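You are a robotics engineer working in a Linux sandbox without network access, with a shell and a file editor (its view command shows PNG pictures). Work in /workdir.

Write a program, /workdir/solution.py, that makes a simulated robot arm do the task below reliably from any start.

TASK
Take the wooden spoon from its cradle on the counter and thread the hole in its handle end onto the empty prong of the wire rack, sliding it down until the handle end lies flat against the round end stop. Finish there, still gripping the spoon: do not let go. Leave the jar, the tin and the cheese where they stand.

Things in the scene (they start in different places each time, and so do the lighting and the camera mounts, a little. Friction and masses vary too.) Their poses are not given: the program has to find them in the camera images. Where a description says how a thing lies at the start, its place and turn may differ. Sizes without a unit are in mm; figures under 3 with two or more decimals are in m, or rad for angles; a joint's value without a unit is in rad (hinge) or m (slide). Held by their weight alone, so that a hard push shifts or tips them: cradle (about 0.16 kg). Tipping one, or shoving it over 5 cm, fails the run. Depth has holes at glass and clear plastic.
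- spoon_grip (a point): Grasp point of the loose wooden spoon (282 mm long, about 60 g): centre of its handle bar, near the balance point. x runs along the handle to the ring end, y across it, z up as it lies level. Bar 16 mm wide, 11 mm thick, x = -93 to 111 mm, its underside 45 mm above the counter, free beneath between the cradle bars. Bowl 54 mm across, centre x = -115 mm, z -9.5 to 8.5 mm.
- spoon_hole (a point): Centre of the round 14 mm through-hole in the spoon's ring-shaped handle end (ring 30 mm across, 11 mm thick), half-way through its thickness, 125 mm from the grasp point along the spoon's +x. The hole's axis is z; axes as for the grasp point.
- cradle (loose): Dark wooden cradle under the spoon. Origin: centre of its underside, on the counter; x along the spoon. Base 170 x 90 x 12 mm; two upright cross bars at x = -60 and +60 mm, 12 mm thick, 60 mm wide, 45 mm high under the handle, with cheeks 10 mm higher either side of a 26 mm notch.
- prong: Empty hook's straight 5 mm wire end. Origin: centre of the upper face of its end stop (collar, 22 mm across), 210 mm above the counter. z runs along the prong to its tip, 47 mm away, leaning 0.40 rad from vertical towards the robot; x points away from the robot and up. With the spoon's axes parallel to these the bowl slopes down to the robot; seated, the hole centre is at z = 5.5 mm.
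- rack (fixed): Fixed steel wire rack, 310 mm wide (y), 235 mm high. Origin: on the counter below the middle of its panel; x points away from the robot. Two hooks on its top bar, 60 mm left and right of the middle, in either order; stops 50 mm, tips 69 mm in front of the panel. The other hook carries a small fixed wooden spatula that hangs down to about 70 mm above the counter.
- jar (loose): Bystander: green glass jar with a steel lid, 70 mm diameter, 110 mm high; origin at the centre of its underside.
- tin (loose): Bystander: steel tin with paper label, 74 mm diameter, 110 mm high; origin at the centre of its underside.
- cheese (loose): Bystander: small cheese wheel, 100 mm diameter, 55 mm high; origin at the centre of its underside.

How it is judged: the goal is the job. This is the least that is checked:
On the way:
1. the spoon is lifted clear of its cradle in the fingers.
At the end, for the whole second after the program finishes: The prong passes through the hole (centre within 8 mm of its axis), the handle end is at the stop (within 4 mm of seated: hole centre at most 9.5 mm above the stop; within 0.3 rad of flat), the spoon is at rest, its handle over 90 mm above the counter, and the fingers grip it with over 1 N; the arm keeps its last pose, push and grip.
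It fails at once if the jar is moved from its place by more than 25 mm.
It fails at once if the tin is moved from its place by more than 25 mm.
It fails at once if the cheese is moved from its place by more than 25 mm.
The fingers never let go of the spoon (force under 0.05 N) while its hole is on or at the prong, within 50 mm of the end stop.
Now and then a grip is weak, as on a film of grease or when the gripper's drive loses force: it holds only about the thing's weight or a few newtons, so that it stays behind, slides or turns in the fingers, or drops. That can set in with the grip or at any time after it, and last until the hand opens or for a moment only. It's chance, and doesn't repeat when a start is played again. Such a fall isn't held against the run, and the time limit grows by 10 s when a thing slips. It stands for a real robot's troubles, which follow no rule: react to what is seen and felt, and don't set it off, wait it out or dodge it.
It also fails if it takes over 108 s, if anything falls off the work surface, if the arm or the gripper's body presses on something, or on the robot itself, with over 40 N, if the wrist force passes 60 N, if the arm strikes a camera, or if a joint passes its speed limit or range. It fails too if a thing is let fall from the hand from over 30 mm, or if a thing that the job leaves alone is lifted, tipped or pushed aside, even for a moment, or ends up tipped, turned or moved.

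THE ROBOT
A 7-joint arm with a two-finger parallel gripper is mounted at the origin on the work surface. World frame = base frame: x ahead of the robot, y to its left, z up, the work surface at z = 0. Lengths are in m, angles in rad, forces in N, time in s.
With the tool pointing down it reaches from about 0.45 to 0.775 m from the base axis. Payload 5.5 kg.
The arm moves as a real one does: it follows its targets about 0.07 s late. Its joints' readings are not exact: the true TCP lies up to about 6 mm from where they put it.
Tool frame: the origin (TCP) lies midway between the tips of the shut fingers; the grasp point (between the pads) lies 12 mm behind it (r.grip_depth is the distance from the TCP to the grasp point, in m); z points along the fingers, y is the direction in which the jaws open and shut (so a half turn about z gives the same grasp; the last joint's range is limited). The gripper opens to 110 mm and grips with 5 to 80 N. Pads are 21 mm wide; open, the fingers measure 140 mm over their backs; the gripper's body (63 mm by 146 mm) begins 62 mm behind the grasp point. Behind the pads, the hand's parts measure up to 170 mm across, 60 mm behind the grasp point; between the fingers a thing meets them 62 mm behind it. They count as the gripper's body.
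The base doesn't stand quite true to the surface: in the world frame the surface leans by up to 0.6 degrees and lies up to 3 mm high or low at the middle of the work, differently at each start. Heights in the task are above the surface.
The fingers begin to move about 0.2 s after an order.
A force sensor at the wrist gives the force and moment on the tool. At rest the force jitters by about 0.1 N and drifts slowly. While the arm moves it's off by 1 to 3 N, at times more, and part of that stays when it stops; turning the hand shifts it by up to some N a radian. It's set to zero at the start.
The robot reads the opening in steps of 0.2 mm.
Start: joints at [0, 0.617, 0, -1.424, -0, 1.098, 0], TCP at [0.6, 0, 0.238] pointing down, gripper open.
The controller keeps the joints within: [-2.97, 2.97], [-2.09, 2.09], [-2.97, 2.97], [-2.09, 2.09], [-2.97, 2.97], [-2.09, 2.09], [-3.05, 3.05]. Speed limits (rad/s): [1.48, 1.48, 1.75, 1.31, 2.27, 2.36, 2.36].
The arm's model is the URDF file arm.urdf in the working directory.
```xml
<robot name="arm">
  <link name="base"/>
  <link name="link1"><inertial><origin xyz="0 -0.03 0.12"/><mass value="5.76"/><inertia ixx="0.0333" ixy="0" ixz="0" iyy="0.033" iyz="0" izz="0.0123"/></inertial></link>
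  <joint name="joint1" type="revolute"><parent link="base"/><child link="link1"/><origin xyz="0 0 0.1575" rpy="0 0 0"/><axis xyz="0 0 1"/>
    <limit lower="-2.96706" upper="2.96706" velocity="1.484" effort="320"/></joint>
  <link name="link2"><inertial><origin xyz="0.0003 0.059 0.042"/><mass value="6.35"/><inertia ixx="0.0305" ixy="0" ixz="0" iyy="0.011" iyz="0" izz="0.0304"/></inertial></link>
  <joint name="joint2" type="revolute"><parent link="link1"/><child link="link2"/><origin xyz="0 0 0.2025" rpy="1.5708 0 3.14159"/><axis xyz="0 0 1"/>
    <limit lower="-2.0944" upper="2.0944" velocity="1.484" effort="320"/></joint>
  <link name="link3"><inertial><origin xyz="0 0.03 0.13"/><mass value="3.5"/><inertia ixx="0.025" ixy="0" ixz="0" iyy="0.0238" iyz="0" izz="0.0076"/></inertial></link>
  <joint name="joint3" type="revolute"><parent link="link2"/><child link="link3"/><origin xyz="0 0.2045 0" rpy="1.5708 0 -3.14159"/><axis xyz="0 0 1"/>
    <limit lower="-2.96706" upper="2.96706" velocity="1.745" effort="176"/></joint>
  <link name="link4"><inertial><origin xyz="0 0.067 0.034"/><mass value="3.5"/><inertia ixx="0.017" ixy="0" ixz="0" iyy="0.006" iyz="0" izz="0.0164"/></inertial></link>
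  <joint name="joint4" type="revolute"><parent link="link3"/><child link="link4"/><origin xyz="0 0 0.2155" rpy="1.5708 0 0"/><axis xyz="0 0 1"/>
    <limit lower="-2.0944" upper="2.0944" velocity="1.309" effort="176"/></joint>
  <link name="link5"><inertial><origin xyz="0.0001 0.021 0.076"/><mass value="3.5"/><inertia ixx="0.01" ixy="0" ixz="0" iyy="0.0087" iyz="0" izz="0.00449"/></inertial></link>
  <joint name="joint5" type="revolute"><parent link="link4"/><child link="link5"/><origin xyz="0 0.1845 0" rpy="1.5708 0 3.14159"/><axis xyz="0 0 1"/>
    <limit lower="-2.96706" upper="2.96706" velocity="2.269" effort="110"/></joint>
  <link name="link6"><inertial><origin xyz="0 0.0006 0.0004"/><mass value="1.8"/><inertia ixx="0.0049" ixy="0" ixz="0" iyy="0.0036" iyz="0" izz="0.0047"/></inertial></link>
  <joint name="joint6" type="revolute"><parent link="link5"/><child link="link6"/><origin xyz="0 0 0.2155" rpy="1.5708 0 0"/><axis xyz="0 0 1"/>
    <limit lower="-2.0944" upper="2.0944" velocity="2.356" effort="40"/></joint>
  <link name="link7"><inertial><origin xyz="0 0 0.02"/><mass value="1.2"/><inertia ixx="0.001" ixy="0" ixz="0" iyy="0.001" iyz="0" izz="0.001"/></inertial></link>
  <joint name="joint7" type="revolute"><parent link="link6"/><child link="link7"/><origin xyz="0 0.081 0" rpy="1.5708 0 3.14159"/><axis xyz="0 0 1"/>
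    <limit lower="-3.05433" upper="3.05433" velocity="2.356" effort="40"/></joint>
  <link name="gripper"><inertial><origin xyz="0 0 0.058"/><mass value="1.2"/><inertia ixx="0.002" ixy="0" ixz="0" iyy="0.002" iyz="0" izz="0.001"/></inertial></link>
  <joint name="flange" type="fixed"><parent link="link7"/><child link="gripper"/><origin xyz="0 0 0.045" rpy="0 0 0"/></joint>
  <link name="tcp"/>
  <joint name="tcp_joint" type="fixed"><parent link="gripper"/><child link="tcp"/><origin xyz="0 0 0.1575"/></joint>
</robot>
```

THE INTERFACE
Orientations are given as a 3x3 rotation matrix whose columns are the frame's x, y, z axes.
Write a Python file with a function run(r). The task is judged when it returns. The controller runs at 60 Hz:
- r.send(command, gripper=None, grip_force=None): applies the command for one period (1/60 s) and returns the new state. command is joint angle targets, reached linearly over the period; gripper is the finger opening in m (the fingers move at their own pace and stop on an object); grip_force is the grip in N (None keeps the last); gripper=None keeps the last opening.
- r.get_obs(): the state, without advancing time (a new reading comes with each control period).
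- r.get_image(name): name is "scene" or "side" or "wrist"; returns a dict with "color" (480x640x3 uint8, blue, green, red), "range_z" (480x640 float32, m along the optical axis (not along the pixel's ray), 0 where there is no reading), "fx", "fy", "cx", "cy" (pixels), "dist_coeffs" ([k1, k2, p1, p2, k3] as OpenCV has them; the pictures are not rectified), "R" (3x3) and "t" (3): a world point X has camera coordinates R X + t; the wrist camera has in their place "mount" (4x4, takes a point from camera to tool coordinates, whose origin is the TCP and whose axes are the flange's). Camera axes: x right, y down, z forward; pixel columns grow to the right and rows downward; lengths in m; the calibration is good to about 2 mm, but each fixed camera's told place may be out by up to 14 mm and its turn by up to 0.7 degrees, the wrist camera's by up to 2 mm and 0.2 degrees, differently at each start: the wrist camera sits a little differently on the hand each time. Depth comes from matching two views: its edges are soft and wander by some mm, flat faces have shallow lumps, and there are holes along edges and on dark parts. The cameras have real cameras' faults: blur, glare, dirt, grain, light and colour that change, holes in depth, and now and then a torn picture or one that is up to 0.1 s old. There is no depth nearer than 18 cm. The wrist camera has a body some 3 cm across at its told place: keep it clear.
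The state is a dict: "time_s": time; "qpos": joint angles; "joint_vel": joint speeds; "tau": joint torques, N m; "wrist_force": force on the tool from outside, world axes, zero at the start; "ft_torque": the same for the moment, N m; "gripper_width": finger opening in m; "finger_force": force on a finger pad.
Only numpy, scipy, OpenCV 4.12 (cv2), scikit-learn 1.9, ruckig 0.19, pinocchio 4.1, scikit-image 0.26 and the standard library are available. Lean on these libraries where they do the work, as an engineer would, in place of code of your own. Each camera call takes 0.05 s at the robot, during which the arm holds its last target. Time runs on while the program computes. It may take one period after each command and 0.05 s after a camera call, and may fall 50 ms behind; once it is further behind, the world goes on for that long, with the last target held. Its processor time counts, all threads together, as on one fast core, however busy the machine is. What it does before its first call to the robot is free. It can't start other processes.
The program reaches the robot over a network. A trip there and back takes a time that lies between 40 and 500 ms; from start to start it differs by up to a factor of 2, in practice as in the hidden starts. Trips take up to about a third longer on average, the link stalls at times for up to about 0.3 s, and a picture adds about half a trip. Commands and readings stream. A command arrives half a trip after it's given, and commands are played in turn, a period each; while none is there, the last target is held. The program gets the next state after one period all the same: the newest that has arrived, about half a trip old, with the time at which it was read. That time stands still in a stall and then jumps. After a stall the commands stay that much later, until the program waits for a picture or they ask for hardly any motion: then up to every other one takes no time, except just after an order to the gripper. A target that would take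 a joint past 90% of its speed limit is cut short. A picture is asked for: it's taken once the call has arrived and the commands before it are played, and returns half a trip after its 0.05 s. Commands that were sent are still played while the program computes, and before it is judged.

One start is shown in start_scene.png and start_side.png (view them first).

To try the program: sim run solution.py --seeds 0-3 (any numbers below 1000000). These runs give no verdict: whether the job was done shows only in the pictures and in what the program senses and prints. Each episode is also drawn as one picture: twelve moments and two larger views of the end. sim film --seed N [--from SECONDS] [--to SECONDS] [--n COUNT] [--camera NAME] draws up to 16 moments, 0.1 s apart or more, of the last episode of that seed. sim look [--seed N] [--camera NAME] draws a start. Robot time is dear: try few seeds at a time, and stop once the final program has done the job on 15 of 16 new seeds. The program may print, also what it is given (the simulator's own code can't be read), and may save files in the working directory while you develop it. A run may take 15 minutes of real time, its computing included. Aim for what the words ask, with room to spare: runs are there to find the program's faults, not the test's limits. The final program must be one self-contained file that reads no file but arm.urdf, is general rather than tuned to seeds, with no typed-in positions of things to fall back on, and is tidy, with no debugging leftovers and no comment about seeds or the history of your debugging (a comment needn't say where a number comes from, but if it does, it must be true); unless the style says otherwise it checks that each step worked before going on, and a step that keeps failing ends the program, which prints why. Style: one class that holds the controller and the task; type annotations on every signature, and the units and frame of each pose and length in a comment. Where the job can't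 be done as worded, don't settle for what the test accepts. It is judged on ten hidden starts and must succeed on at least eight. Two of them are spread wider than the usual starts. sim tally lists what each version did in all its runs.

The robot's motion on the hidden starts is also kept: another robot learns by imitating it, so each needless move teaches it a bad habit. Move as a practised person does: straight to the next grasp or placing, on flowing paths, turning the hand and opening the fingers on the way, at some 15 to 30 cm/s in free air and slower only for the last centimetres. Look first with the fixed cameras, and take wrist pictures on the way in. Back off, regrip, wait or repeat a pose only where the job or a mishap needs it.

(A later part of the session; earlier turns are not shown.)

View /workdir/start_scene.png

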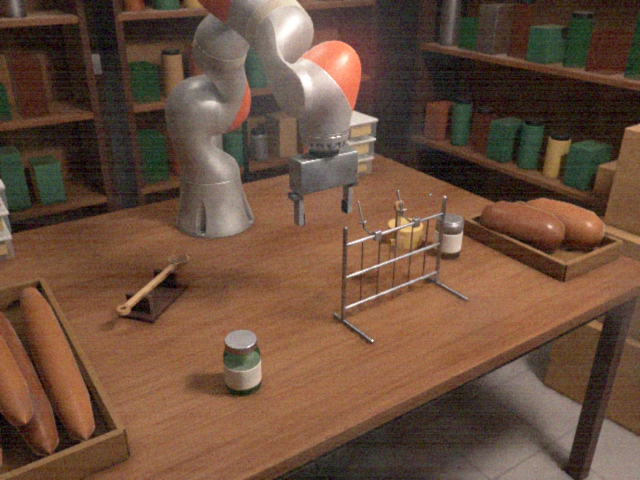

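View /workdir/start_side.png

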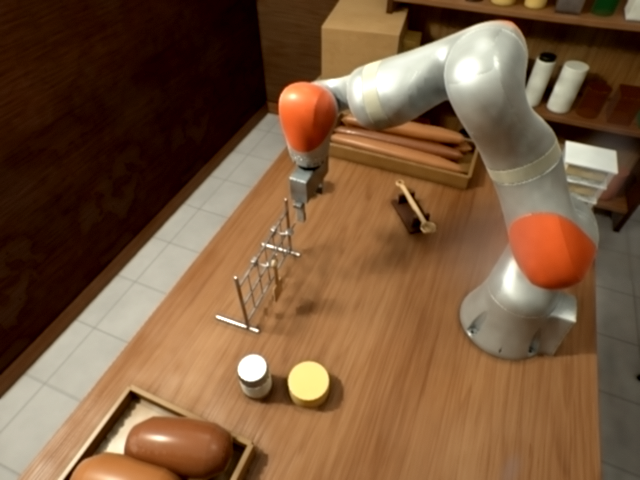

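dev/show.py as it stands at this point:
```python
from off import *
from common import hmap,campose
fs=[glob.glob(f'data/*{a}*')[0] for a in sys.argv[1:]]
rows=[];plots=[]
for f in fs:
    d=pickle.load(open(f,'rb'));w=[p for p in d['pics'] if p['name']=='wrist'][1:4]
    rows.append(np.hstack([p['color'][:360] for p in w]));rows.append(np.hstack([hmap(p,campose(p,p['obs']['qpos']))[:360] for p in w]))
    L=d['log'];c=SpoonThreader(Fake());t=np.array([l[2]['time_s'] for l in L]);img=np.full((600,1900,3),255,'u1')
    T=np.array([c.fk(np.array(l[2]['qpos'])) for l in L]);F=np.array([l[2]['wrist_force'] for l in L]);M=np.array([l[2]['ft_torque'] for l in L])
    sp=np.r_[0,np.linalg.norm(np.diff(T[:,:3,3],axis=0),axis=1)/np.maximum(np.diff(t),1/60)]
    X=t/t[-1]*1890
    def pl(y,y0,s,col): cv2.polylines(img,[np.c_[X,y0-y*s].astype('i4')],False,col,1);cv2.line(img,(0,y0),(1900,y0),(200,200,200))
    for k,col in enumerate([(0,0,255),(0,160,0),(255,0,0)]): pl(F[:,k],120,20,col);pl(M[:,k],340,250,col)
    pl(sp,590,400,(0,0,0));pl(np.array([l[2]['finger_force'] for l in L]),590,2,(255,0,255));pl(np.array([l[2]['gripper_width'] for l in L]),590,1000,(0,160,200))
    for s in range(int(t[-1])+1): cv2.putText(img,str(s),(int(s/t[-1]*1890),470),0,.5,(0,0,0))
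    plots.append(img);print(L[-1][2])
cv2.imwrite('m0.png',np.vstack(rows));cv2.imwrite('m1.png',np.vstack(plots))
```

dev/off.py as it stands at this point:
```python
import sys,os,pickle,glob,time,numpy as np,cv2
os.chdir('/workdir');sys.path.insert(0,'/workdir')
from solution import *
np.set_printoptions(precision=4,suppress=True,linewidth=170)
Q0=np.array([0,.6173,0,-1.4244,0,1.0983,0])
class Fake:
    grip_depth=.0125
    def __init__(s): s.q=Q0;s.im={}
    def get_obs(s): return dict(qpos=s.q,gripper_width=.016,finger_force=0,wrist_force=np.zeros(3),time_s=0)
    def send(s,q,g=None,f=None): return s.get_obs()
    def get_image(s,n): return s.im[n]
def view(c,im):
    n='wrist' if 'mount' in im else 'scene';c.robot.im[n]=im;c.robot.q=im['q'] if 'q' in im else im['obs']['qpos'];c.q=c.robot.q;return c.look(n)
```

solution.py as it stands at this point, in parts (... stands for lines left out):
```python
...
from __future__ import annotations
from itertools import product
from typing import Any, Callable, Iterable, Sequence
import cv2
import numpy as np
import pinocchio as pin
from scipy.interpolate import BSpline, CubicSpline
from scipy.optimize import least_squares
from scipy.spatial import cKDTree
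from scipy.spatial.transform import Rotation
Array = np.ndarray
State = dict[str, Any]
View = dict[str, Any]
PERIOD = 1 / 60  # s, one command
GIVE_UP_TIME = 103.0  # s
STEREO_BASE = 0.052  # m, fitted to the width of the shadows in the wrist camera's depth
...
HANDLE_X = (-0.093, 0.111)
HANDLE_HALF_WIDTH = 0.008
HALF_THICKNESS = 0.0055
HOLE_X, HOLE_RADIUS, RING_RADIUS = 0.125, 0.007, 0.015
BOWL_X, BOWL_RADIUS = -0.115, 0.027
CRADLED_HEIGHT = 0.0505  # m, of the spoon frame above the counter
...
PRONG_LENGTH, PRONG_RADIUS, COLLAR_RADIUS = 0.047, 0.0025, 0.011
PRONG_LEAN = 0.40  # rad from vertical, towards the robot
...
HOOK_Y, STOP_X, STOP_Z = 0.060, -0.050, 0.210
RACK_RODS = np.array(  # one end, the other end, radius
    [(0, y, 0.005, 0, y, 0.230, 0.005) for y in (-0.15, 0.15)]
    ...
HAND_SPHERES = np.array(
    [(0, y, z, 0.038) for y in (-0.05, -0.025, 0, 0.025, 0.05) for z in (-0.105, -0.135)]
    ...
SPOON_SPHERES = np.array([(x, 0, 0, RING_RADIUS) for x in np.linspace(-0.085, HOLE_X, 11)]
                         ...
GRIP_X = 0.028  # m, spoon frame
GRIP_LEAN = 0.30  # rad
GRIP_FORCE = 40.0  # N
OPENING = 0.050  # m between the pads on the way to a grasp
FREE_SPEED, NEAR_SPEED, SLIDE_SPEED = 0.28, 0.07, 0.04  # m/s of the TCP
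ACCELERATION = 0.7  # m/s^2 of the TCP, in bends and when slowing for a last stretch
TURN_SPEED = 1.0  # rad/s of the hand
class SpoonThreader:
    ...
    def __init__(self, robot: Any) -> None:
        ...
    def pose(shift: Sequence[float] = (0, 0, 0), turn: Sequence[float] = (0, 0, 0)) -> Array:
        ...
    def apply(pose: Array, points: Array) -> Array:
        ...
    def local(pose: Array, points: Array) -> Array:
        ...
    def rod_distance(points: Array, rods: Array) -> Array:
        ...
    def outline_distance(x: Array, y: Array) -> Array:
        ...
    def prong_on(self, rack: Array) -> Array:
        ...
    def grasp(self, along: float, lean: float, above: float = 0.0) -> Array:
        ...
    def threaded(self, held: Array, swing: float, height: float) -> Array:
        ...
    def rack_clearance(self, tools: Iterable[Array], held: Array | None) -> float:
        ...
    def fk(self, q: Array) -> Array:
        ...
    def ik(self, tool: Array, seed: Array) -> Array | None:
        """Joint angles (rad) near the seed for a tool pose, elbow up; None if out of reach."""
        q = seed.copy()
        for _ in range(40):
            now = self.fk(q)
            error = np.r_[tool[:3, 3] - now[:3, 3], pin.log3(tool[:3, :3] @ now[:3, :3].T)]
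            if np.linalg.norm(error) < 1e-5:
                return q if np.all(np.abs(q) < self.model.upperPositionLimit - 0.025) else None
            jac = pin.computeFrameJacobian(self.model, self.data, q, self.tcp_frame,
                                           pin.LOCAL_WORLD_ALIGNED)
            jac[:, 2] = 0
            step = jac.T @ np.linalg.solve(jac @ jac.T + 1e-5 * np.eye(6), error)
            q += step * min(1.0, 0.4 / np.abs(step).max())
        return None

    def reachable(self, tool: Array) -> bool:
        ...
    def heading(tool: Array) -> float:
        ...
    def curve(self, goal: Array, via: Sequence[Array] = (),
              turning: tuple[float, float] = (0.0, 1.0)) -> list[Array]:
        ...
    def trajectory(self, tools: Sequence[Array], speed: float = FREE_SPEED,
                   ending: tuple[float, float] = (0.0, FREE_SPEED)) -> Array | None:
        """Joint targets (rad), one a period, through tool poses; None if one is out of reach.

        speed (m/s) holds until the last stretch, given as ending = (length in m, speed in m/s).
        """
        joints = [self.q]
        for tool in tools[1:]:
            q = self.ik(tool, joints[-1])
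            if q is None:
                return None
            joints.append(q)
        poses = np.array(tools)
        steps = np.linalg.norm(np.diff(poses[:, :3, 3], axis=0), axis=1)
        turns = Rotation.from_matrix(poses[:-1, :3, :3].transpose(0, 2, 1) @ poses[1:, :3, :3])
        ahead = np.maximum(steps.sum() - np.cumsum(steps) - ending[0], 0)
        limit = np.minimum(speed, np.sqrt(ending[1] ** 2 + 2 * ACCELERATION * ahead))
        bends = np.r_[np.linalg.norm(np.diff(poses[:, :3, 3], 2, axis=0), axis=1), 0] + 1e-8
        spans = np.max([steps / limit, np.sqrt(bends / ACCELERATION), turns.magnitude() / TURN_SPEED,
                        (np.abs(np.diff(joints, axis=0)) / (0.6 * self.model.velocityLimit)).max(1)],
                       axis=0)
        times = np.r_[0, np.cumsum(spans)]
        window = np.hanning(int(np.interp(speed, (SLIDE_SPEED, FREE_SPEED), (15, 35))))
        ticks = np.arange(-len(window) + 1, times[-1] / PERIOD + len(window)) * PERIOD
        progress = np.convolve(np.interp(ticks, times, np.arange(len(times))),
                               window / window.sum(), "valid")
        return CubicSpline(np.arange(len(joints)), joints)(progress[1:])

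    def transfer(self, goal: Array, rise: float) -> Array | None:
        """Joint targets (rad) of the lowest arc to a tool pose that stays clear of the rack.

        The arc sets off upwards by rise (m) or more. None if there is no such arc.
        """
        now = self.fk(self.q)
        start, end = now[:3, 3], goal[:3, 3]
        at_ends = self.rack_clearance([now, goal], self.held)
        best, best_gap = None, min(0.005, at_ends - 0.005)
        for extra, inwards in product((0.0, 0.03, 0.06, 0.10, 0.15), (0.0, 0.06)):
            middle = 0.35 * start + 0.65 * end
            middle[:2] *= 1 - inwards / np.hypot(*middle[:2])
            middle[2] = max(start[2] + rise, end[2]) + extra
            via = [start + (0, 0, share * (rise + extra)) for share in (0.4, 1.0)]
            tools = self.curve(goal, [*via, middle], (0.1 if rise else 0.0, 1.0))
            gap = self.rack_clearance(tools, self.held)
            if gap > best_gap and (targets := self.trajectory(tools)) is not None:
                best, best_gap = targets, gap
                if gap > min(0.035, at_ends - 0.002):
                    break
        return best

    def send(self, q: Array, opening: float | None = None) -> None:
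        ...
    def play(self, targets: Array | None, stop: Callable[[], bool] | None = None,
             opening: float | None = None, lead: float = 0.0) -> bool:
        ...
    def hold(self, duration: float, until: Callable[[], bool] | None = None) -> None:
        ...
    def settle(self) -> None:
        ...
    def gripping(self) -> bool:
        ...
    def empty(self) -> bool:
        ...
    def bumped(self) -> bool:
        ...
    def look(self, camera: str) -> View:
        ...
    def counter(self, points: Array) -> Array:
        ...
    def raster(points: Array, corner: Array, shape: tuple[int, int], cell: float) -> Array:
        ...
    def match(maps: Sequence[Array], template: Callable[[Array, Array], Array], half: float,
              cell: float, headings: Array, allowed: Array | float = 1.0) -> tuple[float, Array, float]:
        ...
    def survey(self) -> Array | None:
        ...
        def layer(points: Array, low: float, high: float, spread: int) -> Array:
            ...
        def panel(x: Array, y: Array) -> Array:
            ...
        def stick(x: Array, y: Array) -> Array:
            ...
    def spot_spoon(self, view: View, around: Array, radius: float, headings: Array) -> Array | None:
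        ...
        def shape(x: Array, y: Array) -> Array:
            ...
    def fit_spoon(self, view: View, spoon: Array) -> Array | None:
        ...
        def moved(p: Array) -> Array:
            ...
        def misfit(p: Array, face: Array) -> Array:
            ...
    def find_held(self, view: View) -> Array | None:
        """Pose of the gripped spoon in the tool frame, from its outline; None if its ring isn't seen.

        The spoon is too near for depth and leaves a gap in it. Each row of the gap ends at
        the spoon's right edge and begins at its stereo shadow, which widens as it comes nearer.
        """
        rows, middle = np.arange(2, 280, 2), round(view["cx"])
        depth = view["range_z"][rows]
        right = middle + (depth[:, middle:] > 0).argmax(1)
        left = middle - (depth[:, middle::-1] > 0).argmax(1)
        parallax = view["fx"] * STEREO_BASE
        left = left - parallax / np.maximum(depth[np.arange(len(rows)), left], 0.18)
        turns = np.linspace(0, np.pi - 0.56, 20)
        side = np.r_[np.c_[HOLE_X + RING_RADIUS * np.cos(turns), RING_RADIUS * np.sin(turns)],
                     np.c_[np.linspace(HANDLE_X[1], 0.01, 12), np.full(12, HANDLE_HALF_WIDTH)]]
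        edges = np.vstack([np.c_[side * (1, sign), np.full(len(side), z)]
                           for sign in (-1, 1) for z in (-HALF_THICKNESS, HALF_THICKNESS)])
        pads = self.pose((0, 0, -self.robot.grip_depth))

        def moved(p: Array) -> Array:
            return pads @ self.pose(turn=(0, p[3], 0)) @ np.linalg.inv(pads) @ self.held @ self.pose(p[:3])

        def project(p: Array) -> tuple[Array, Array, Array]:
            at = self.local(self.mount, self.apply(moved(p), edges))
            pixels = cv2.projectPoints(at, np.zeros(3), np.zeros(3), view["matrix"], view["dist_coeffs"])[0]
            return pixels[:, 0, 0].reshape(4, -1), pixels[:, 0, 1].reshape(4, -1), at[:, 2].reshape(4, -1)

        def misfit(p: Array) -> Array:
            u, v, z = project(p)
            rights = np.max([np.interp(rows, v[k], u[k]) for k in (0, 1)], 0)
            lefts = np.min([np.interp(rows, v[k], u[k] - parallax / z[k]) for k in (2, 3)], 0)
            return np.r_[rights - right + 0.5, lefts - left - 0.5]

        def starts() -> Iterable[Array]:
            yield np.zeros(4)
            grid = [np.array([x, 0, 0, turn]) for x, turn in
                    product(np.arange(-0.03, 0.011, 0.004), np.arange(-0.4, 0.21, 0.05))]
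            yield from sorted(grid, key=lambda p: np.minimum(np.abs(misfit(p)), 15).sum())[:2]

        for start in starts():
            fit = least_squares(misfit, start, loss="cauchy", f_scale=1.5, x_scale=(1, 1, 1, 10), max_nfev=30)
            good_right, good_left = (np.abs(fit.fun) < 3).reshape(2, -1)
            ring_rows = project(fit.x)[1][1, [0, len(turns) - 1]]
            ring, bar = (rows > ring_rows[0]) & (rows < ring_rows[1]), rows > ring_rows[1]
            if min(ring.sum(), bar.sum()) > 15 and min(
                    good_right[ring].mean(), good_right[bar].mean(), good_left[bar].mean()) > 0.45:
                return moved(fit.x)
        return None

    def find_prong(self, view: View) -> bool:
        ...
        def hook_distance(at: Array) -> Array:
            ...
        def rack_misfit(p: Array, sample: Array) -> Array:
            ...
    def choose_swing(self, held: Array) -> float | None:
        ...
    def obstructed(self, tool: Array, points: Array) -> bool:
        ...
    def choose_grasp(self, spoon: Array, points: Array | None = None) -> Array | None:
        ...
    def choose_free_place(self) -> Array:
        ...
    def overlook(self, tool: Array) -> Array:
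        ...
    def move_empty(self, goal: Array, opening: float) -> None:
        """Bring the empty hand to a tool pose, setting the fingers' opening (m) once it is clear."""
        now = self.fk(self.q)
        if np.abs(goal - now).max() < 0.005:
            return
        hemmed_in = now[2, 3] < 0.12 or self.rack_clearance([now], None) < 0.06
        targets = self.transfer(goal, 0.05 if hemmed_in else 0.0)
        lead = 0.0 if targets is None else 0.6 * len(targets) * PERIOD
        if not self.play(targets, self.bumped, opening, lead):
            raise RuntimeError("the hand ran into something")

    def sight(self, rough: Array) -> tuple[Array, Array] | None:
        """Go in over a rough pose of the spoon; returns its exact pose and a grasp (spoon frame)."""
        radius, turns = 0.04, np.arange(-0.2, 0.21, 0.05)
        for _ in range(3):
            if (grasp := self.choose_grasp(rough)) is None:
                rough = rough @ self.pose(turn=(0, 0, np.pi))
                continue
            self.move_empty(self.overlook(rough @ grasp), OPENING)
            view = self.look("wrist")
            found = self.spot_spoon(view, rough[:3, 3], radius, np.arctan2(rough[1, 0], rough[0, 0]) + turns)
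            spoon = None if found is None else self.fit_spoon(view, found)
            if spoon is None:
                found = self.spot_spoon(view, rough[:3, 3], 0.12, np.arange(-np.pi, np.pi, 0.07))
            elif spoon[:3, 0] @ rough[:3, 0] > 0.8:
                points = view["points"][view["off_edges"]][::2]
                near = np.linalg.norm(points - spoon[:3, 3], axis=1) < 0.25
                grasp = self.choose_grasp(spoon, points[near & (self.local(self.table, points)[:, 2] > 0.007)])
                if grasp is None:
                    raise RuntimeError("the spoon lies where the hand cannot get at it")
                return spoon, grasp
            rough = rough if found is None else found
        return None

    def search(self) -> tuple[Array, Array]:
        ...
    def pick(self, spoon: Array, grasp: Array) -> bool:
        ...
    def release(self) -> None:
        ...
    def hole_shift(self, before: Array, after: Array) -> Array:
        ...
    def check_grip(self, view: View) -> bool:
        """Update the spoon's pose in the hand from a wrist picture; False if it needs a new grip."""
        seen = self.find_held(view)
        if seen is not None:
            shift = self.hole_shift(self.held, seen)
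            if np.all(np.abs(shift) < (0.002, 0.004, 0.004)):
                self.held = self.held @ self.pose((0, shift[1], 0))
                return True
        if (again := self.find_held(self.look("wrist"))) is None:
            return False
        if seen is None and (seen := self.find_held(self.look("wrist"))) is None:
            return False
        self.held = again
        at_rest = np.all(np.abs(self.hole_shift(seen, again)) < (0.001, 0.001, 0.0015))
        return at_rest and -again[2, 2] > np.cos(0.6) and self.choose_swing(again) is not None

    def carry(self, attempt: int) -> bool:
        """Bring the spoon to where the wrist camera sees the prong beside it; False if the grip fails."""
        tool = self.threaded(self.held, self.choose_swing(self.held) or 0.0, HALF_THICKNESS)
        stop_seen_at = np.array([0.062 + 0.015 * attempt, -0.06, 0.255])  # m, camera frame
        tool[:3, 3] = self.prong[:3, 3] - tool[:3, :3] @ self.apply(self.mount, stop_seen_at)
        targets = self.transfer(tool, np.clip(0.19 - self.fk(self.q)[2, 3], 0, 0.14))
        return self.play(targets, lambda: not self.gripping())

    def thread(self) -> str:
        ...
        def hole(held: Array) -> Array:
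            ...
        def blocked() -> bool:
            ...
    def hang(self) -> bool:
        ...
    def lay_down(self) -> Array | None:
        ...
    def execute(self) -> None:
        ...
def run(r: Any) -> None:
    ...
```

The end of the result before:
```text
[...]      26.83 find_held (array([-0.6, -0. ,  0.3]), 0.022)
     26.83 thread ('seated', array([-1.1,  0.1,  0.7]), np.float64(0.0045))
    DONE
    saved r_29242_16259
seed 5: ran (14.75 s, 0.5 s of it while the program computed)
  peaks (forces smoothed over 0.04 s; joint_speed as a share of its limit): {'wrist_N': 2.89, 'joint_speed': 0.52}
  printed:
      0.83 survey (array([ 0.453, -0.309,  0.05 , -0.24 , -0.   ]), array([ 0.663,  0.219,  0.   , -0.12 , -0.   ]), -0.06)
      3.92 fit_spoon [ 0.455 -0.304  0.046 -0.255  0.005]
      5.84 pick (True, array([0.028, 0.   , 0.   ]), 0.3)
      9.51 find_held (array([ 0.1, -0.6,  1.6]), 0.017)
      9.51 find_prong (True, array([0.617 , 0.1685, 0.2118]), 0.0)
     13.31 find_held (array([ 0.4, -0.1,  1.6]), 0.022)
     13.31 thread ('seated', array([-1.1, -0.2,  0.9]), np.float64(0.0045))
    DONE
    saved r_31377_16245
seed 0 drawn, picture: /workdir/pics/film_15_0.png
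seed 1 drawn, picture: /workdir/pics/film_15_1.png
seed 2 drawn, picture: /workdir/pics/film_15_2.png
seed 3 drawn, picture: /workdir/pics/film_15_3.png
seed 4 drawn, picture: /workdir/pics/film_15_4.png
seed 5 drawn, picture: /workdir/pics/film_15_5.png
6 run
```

```bash
cd /workdir/dev; python show.py 31762_16230 29242_16259 >/dev/null
```

View /workdir/m0.png

View /workdir/m1.png

View /workdir/pics/film_15_4.png

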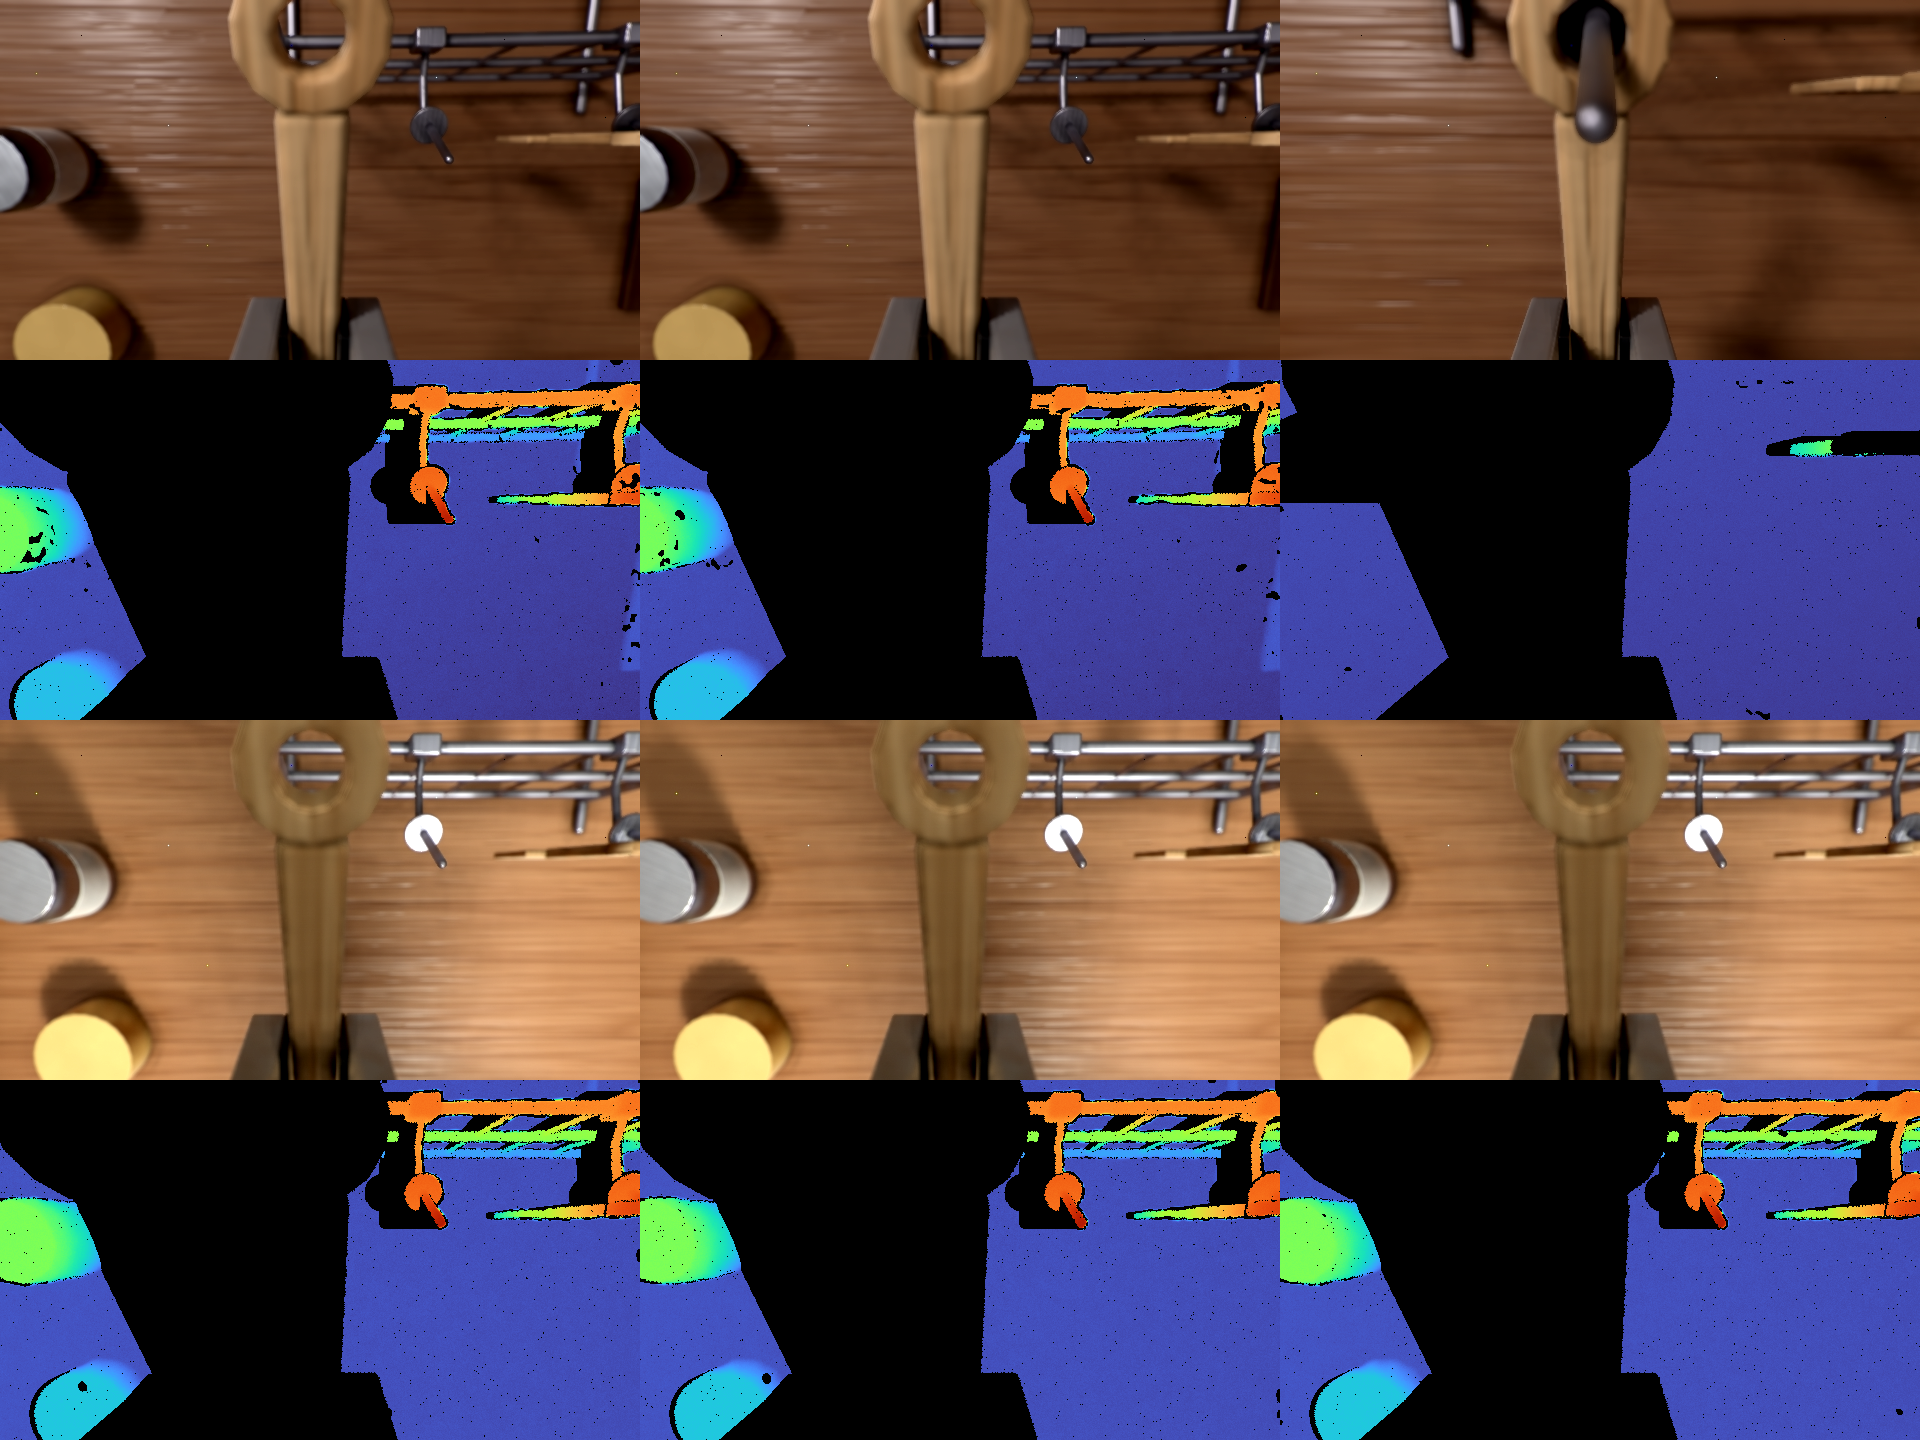

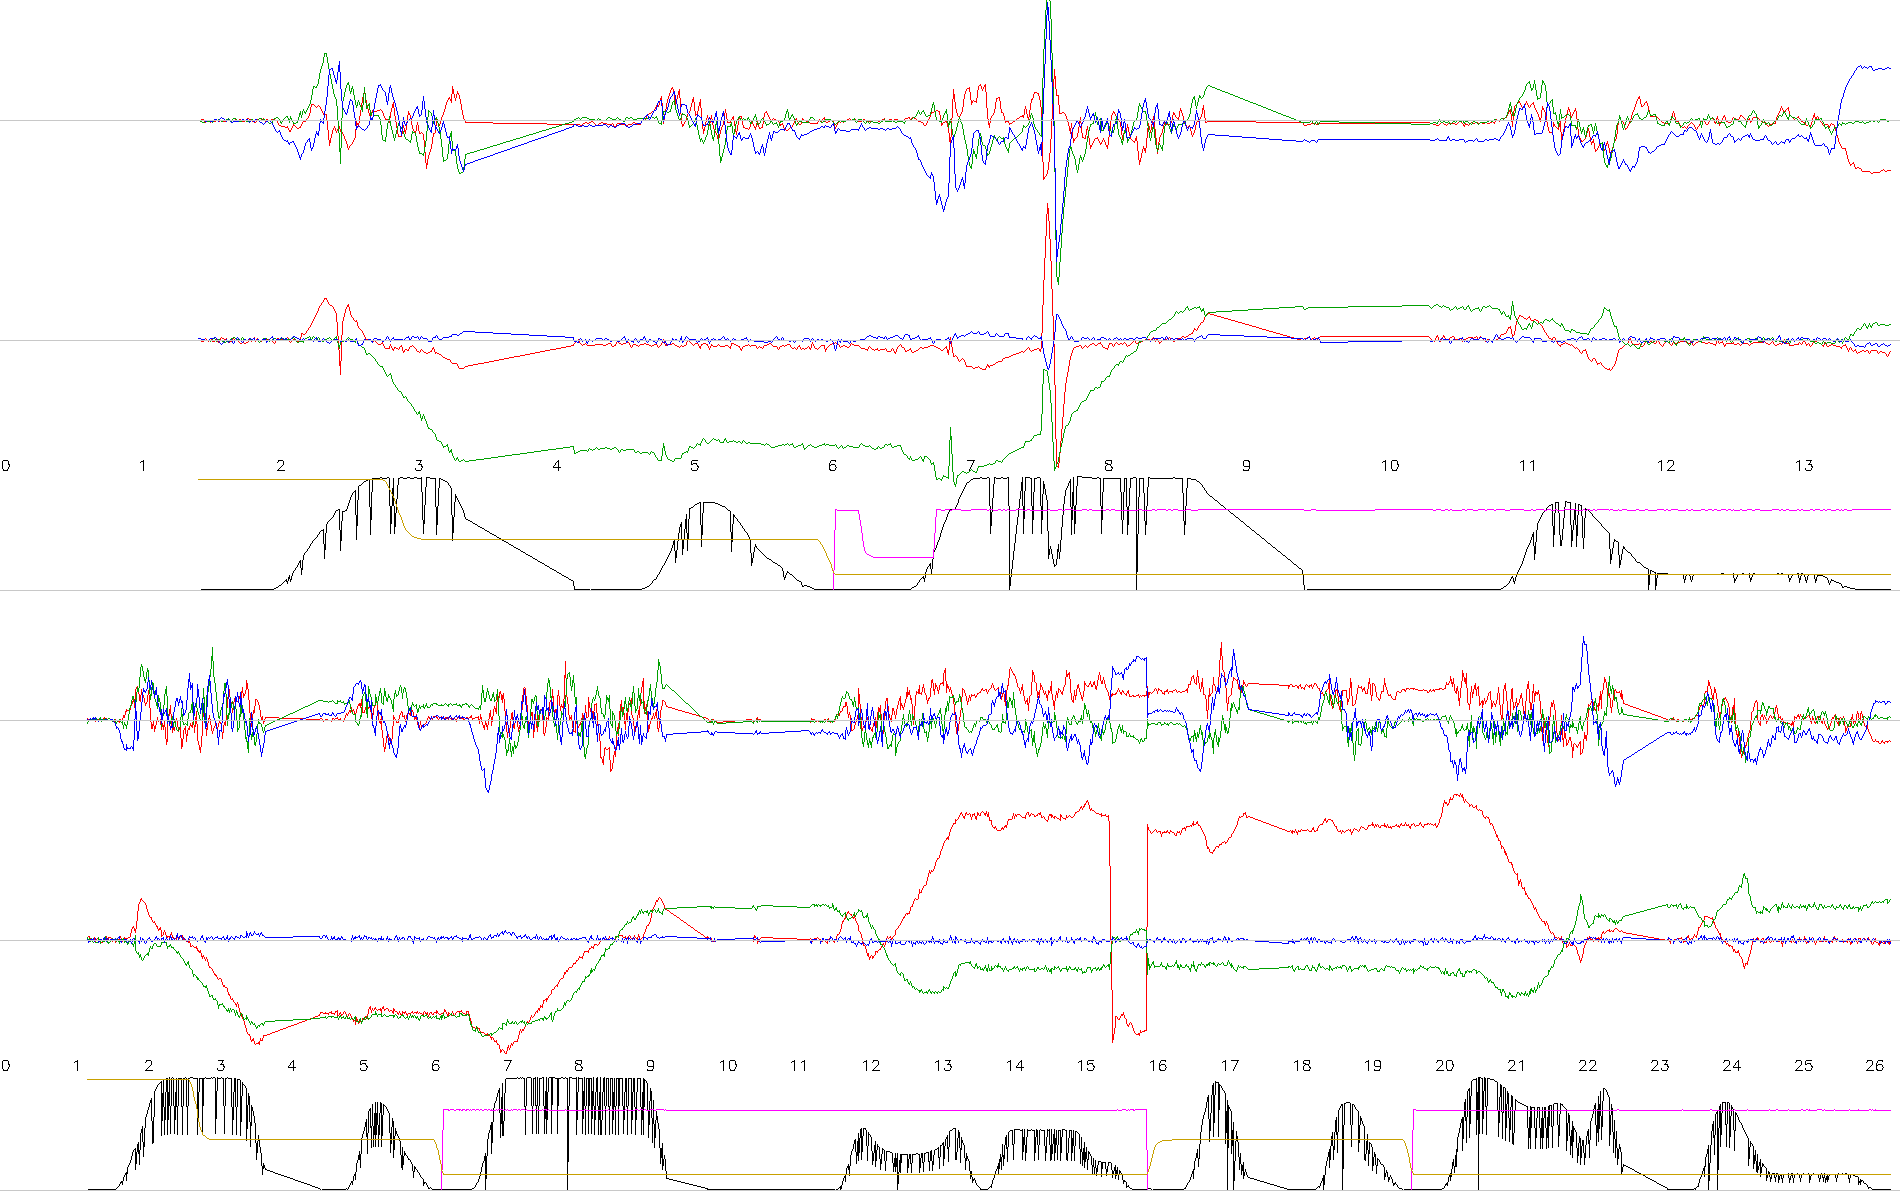

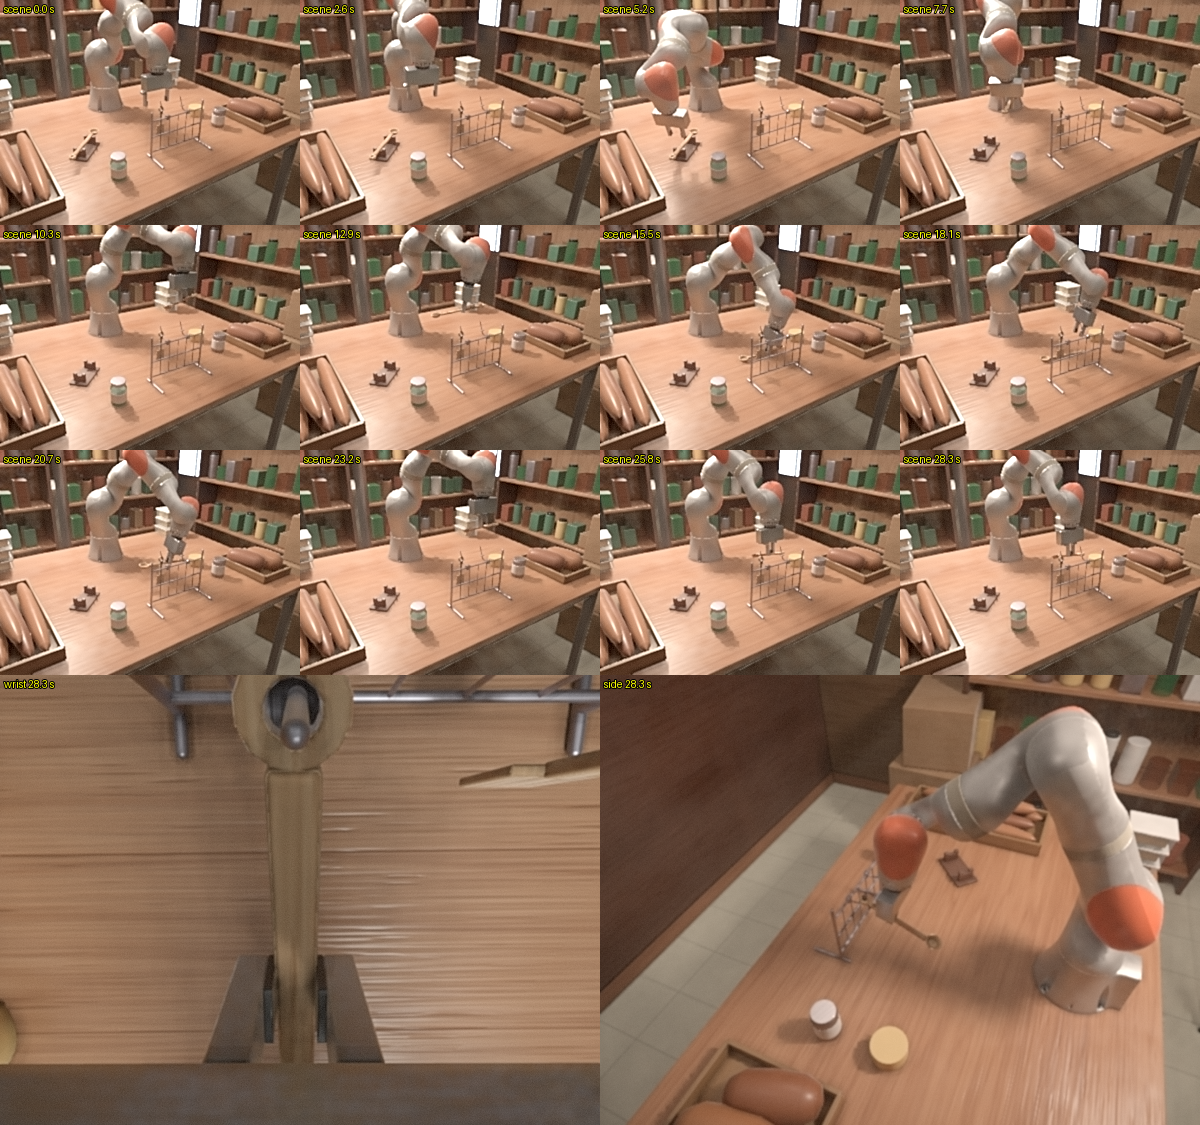

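```bash
cd /workdir; python - <<'E'
s=open('solution.py').read()
def rep(a,b):
    global s
    assert s.count(a)==1,a
    s=s.replace(a,b)
def sub(a,b,new):
    global s
    i=s.index(a);j=s.index(b,i);s=s[:i]+new+s[j:]
rep('''        turns = np.linspace(0, np.pi - 0.56, 20)
        side = np.r_[np.c_[HOLE_X + RING_RADIUS * np.cos(turns), RING_RADIUS * np.sin(turns)],''','''        turns, radius = np.linspace(0, np.pi - 0.56, 20), 0.98 * RING_RADIUS  # the ring is faceted
        side = np.r_[np.c_[HOLE_X + radius * np.cos(turns), radius * np.sin(turns)],''')
sub('''            return np.r_[rights - right''','''        def starts''','''            return np.r_[right - 0.5 - rights, lefts - left - 0.5]

''')
sub('''            good_right, good_left =''','''        return None

    def find_prong''','''            # Other shadows may widen the gap, but nothing makes it narrower than the spoon.
            excess = fit.fun.reshape(2, -1)
            tip_row, neck_row = project(fit.x)[1][1, [0, len(turns) - 1]]
            ring, bar = (rows > tip_row) & (rows < neck_row), rows > neck_row
            matched = np.abs(excess[0]) < 3
            if min(matched[ring].sum(), matched[bar].sum() / 3) >= 12 and np.mean(excess[:, ring | bar] < -4) < 0.08:
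                return moved(fit.x)
''')
rep("0.062 + 0.015 * attempt","0.068 + 0.012 * attempt")
rep("np.cos(0.6) and","np.cos(0.52) and")
sub('''        now = self.fk(self.q)
        if np.abs(goal - now)''','''    def sight''','''        for _ in range(3):
            now = self.fk(self.q)
            if np.abs(goal - now).max() < 0.005:
                return
            hemmed_in = now[2, 3] < 0.12 or self.rack_clearance([now], None) < 0.06
            targets = self.transfer(goal, 0.05 if hemmed_in else 0.0)
            lead = 0.0 if targets is None else 0.6 * len(targets) * PERIOD
            if self.play(targets, self.bumped, opening, lead):
                return
            self.settle()
            if self.bumped():
                break
        raise RuntimeError("the hand ran into something")

''')
open('solution.py','w').write(s)
E
cat > dev/t6.py <<'E'
from off import *
import solution
fits=[]
_l=solution.least_squares
def ls(*a,**k):
    r=_l(*a,**k);fits.append(r);return r
solution.least_squares=ls
for f in sorted(glob.glob('data/r_*')):
    if len(sys.argv)>1 and not any(a in f for a in sys.argv[1:]):continue
    d=pickle.load(open(f,'rb'));c=SpoonThreader(Fake());print(f)
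    for p in d['pics']:
        if p['held'] is None: continue
        c.held=p['held'];v=view(c,p);fits.clear();h=c.find_held(v);e=fits[-1].fun.reshape(2,-1)
        print('  ',None if h is None else ((c.hole_shift(c.held,h)*1000).round(1),round((np.linalg.inv(c.held)@h)[2,0],3)),len(fits),(abs(e[0,:50])<3).sum(),(abs(e[0,55:])<3).sum(),(abs(e[1])<3).sum(),np.mean(e<-4).round(3),np.nonzero(e.ravel()<-4)[0])
E
cd dev; python t6.py
```

```text
data/r_-0.3021_15705.pkl
   (array([-0.3, -0.9,  1.4]), np.float64(0.019)) 1 31 84 127 0.014 [188 189 190 191]
   (array([-0. , -0.9,  1.5]), np.float64(0.027)) 1 48 84 121 0.032 [153 154 155 156 157 188 189 190 191]
   None 3 50 84 93 0.126 [156 157 158 159 160 161 162 163 164 165 166 167 168 169 170 171 172 173 174 175 176 177 178 179 180 181 182 183 184 185 191 192 193 194 195]
data/r_-0.3380_15722.pkl
   (array([-0.2, -0.1,  2.2]), np.float64(0.022)) 1 42 84 127 0.014 [189 190 191 192]
   (array([-0.2, -0.1,  1.9]), np.float64(0.021)) 1 49 84 122 0.029 [153 154 155 156 157 189 190 191]
   None 3 50 84 97 0.129 [156 157 158 159 160 161 162 163 164 165 166 167 168 169 170 171 172 173 174 175 176 177 178 179 180 181 182 183 184 185 186 187 192 193 194 195]
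data/r_29242_16259.pkl
   None 3 30 82 103 0.126 [ 53 139 140 141 142 143 144 145 146 147 148 149 150 151 152 153 154 155 156 157 158 159 160 161 162 163 164 165 166 167 168 169 198 199 200]
   None 3 31 84 104 0.122 [139 140 141 142 143 144 145 146 147 148 149 150 151 152 153 154 155 156 157 158 159 160 161 162 163 164 165 166 167 168 169 198 199 200]
   None 3 27 83 102 0.126 [ 53 139 140 141 142 143 144 145 146 147 148 149 150 151 152 153 154 155 156 157 158 159 160 161 162 163 164 165 166 167 168 169 198 199 200]
   (array([-0.9, -0.2,  0.3]), np.float64(0.021)) 1 40 84 134 0.011 [182 183 184]
   (array([-0.9, -0.1,  0.6]), np.float64(0.029)) 1 49 84 111 0.025 [160 161 162 163 182 183 184]
data/r_31377_16245.pkl
   (array([-0.1, -0.7,  2. ]), np.float64(0.024)) 1 36 84 124 0.014 [187 188 189 190]
   None 3 48 84 96 0.115 [ 48 153 154 155 156 157 158 159 160 161 162 163 164 165 166 167 168 169 170 171 172 173 174 175 176 177 178 179 180 181 191 192]
data/r_31762_16230.pkl
   None 3 41 84 102 0.126 [139 140 141 142 143 144 145 146 147 148 149 150 151 152 153 154 155 156 157 158 159 160 161 162 163 164 165 166 167 168 169 194 195 196 197]
   None 3 39 84 102 0.126 [139 140 141 142 143 144 145 146 147 148 149 150 151 152 153 154 155 156 157 158 159 160 161 162 163 164 165 166 167 168 169 194 195 196 197]
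   None 3 50 84 94 0.151 [168 169 170 171 172 173 174 175 176 177 178 179 180 181 182 183 184 185 186 187 188 189 190 191 192 193 194 195 196 197 198 199 200 201 202 203 204 205 206 207 208 209]
data/r_32094_16227.pkl
   (array([-0.1, -0.8,  1.2]), np.float64(0.018)) 1 35 84 127 0.014 [187 188 189 190]
   None 3 48 84 99 0.112 [ 47 156 157 158 159 160 161 162 163 164 165 166 167 168 169 170 171 172 173 174 175 176 177 178 179 180 181 182 183 191 192]
data/r_33231_16229.pkl
   (array([-0.1,  1.4,  1.4]), np.float64(0.019)) 1 44 84 134 0.018 [ 42  44 187 188 189]
   None 3 46 84 95 0.112 [155 156 157 158 159 160 161 162 163 164 165 166 167 168 169 170 171 172 173 174 175 176 177 178 179 180 181 182 183 191 192]
data/r_34951_16227.pkl
   (array([ 0.4, -0.6,  1.7]), np.float64(0.015)) 1 41 84 128 0.011 [187 188 189]
   None 3 49 84 100 0.112 [154 155 156 157 158 159 160 161 162 163 164 165 166 167 168 169 170 171 172 173 174 175 176 177 178 179 180 181 182 187 191]
```

```bash
cd /workdir; python - <<'E'
s=open('solution.py').read()
def rep(a,b):
    global s
    assert s.count(a)==1,a
    s=s.replace(a,b)
rep('''        parallax = view''','''        ends = np.r_[depth[:, middle:].any(1), depth[:, :middle + 1].any(1)]
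        parallax = view''')
rep("return np.r_[right - 0.5 - rights, lefts - left - 0.5]","return np.where(ends, np.r_[right - 0.5 - rights, lefts - left - 0.5], 10.0)")
open('solution.py','w').write(s)
E
cd dev; python t6.py
```

```text
data/r_-0.3021_15705.pkl
   (array([-0.3, -0.9,  1.4]), np.float64(0.019)) 1 31 84 127 0.014 [188 189 190 191]
   (array([-0. , -0.9,  1.5]), np.float64(0.027)) 1 48 84 121 0.014 [188 189 190 191]
   (array([ 0.1, -0.9,  4.7]), np.float64(0.06)) 1 50 84 93 0.018 [191 192 193 194 195]
data/r_-0.3380_15722.pkl
   (array([-0.2, -0.1,  2.2]), np.float64(0.022)) 1 42 84 127 0.014 [189 190 191 192]
   (array([-0.2, -0.1,  1.9]), np.float64(0.021)) 1 49 84 122 0.011 [189 190 191]
   (array([-0.1, -0.3,  5.1]), np.float64(0.052)) 1 50 84 97 0.014 [192 193 194 195]
data/r_29242_16259.pkl
   (array([-2.2, -0.2,  7.8]), np.float64(0.139)) 1 30 82 103 0.014 [ 53 198 199 200]
   (array([-2.1, -0.2,  7.9]), np.float64(0.14)) 1 31 84 104 0.011 [198 199 200]
   (array([-2.2, -0.2,  7.9]), np.float64(0.14)) 1 27 83 102 0.014 [ 53 198 199 200]
   (array([-0.9, -0.2,  0.3]), np.float64(0.021)) 1 40 84 134 0.011 [182 183 184]
   (array([-0.9, -0.1,  0.6]), np.float64(0.029)) 1 49 84 111 0.011 [182 183 184]
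data/r_31377_16245.pkl
   (array([-0.1, -0.7,  2. ]), np.float64(0.024)) 1 36 84 124 0.014 [187 188 189 190]
   (array([ 0.3, -0.1,  2.1]), np.float64(0.032)) 1 48 84 96 0.011 [ 48 191 192]
data/r_31762_16230.pkl
   (array([-0.5, -0.3,  8.1]), np.float64(0.1)) 1 41 84 102 0.014 [194 195 196 197]
   (array([-0.5, -0.3,  8.1]), np.float64(0.101)) 1 40 84 102 0.014 [194 195 196 197]
   (array([ 0.3, -0.1,  1.5]), np.float64(0.027)) 1 50 84 94 0.0 []
data/r_32094_16227.pkl
   (array([-0.1, -0.8,  1.2]), np.float64(0.018)) 1 35 84 127 0.014 [187 188 189 190]
   (array([ 0.2, -0.1,  1.5]), np.float64(0.026)) 1 48 84 99 0.011 [ 47 191 192]
data/r_33231_16229.pkl
   (array([-0.1,  1.4,  1.4]), np.float64(0.019)) 1 44 84 134 0.018 [ 42  44 187 188 189]
   (array([ 0.5, -0.1,  1.9]), np.float64(0.03)) 1 46 84 95 0.007 [191 192]
data/r_34951_16227.pkl
   (array([ 0.4, -0.6,  1.7]), np.float64(0.015)) 1 41 84 128 0.011 [187 188 189]
   (array([ 0.5, -0.1,  2.1]), np.float64(0.025)) 1 49 84 100 0.007 [187 191]
```

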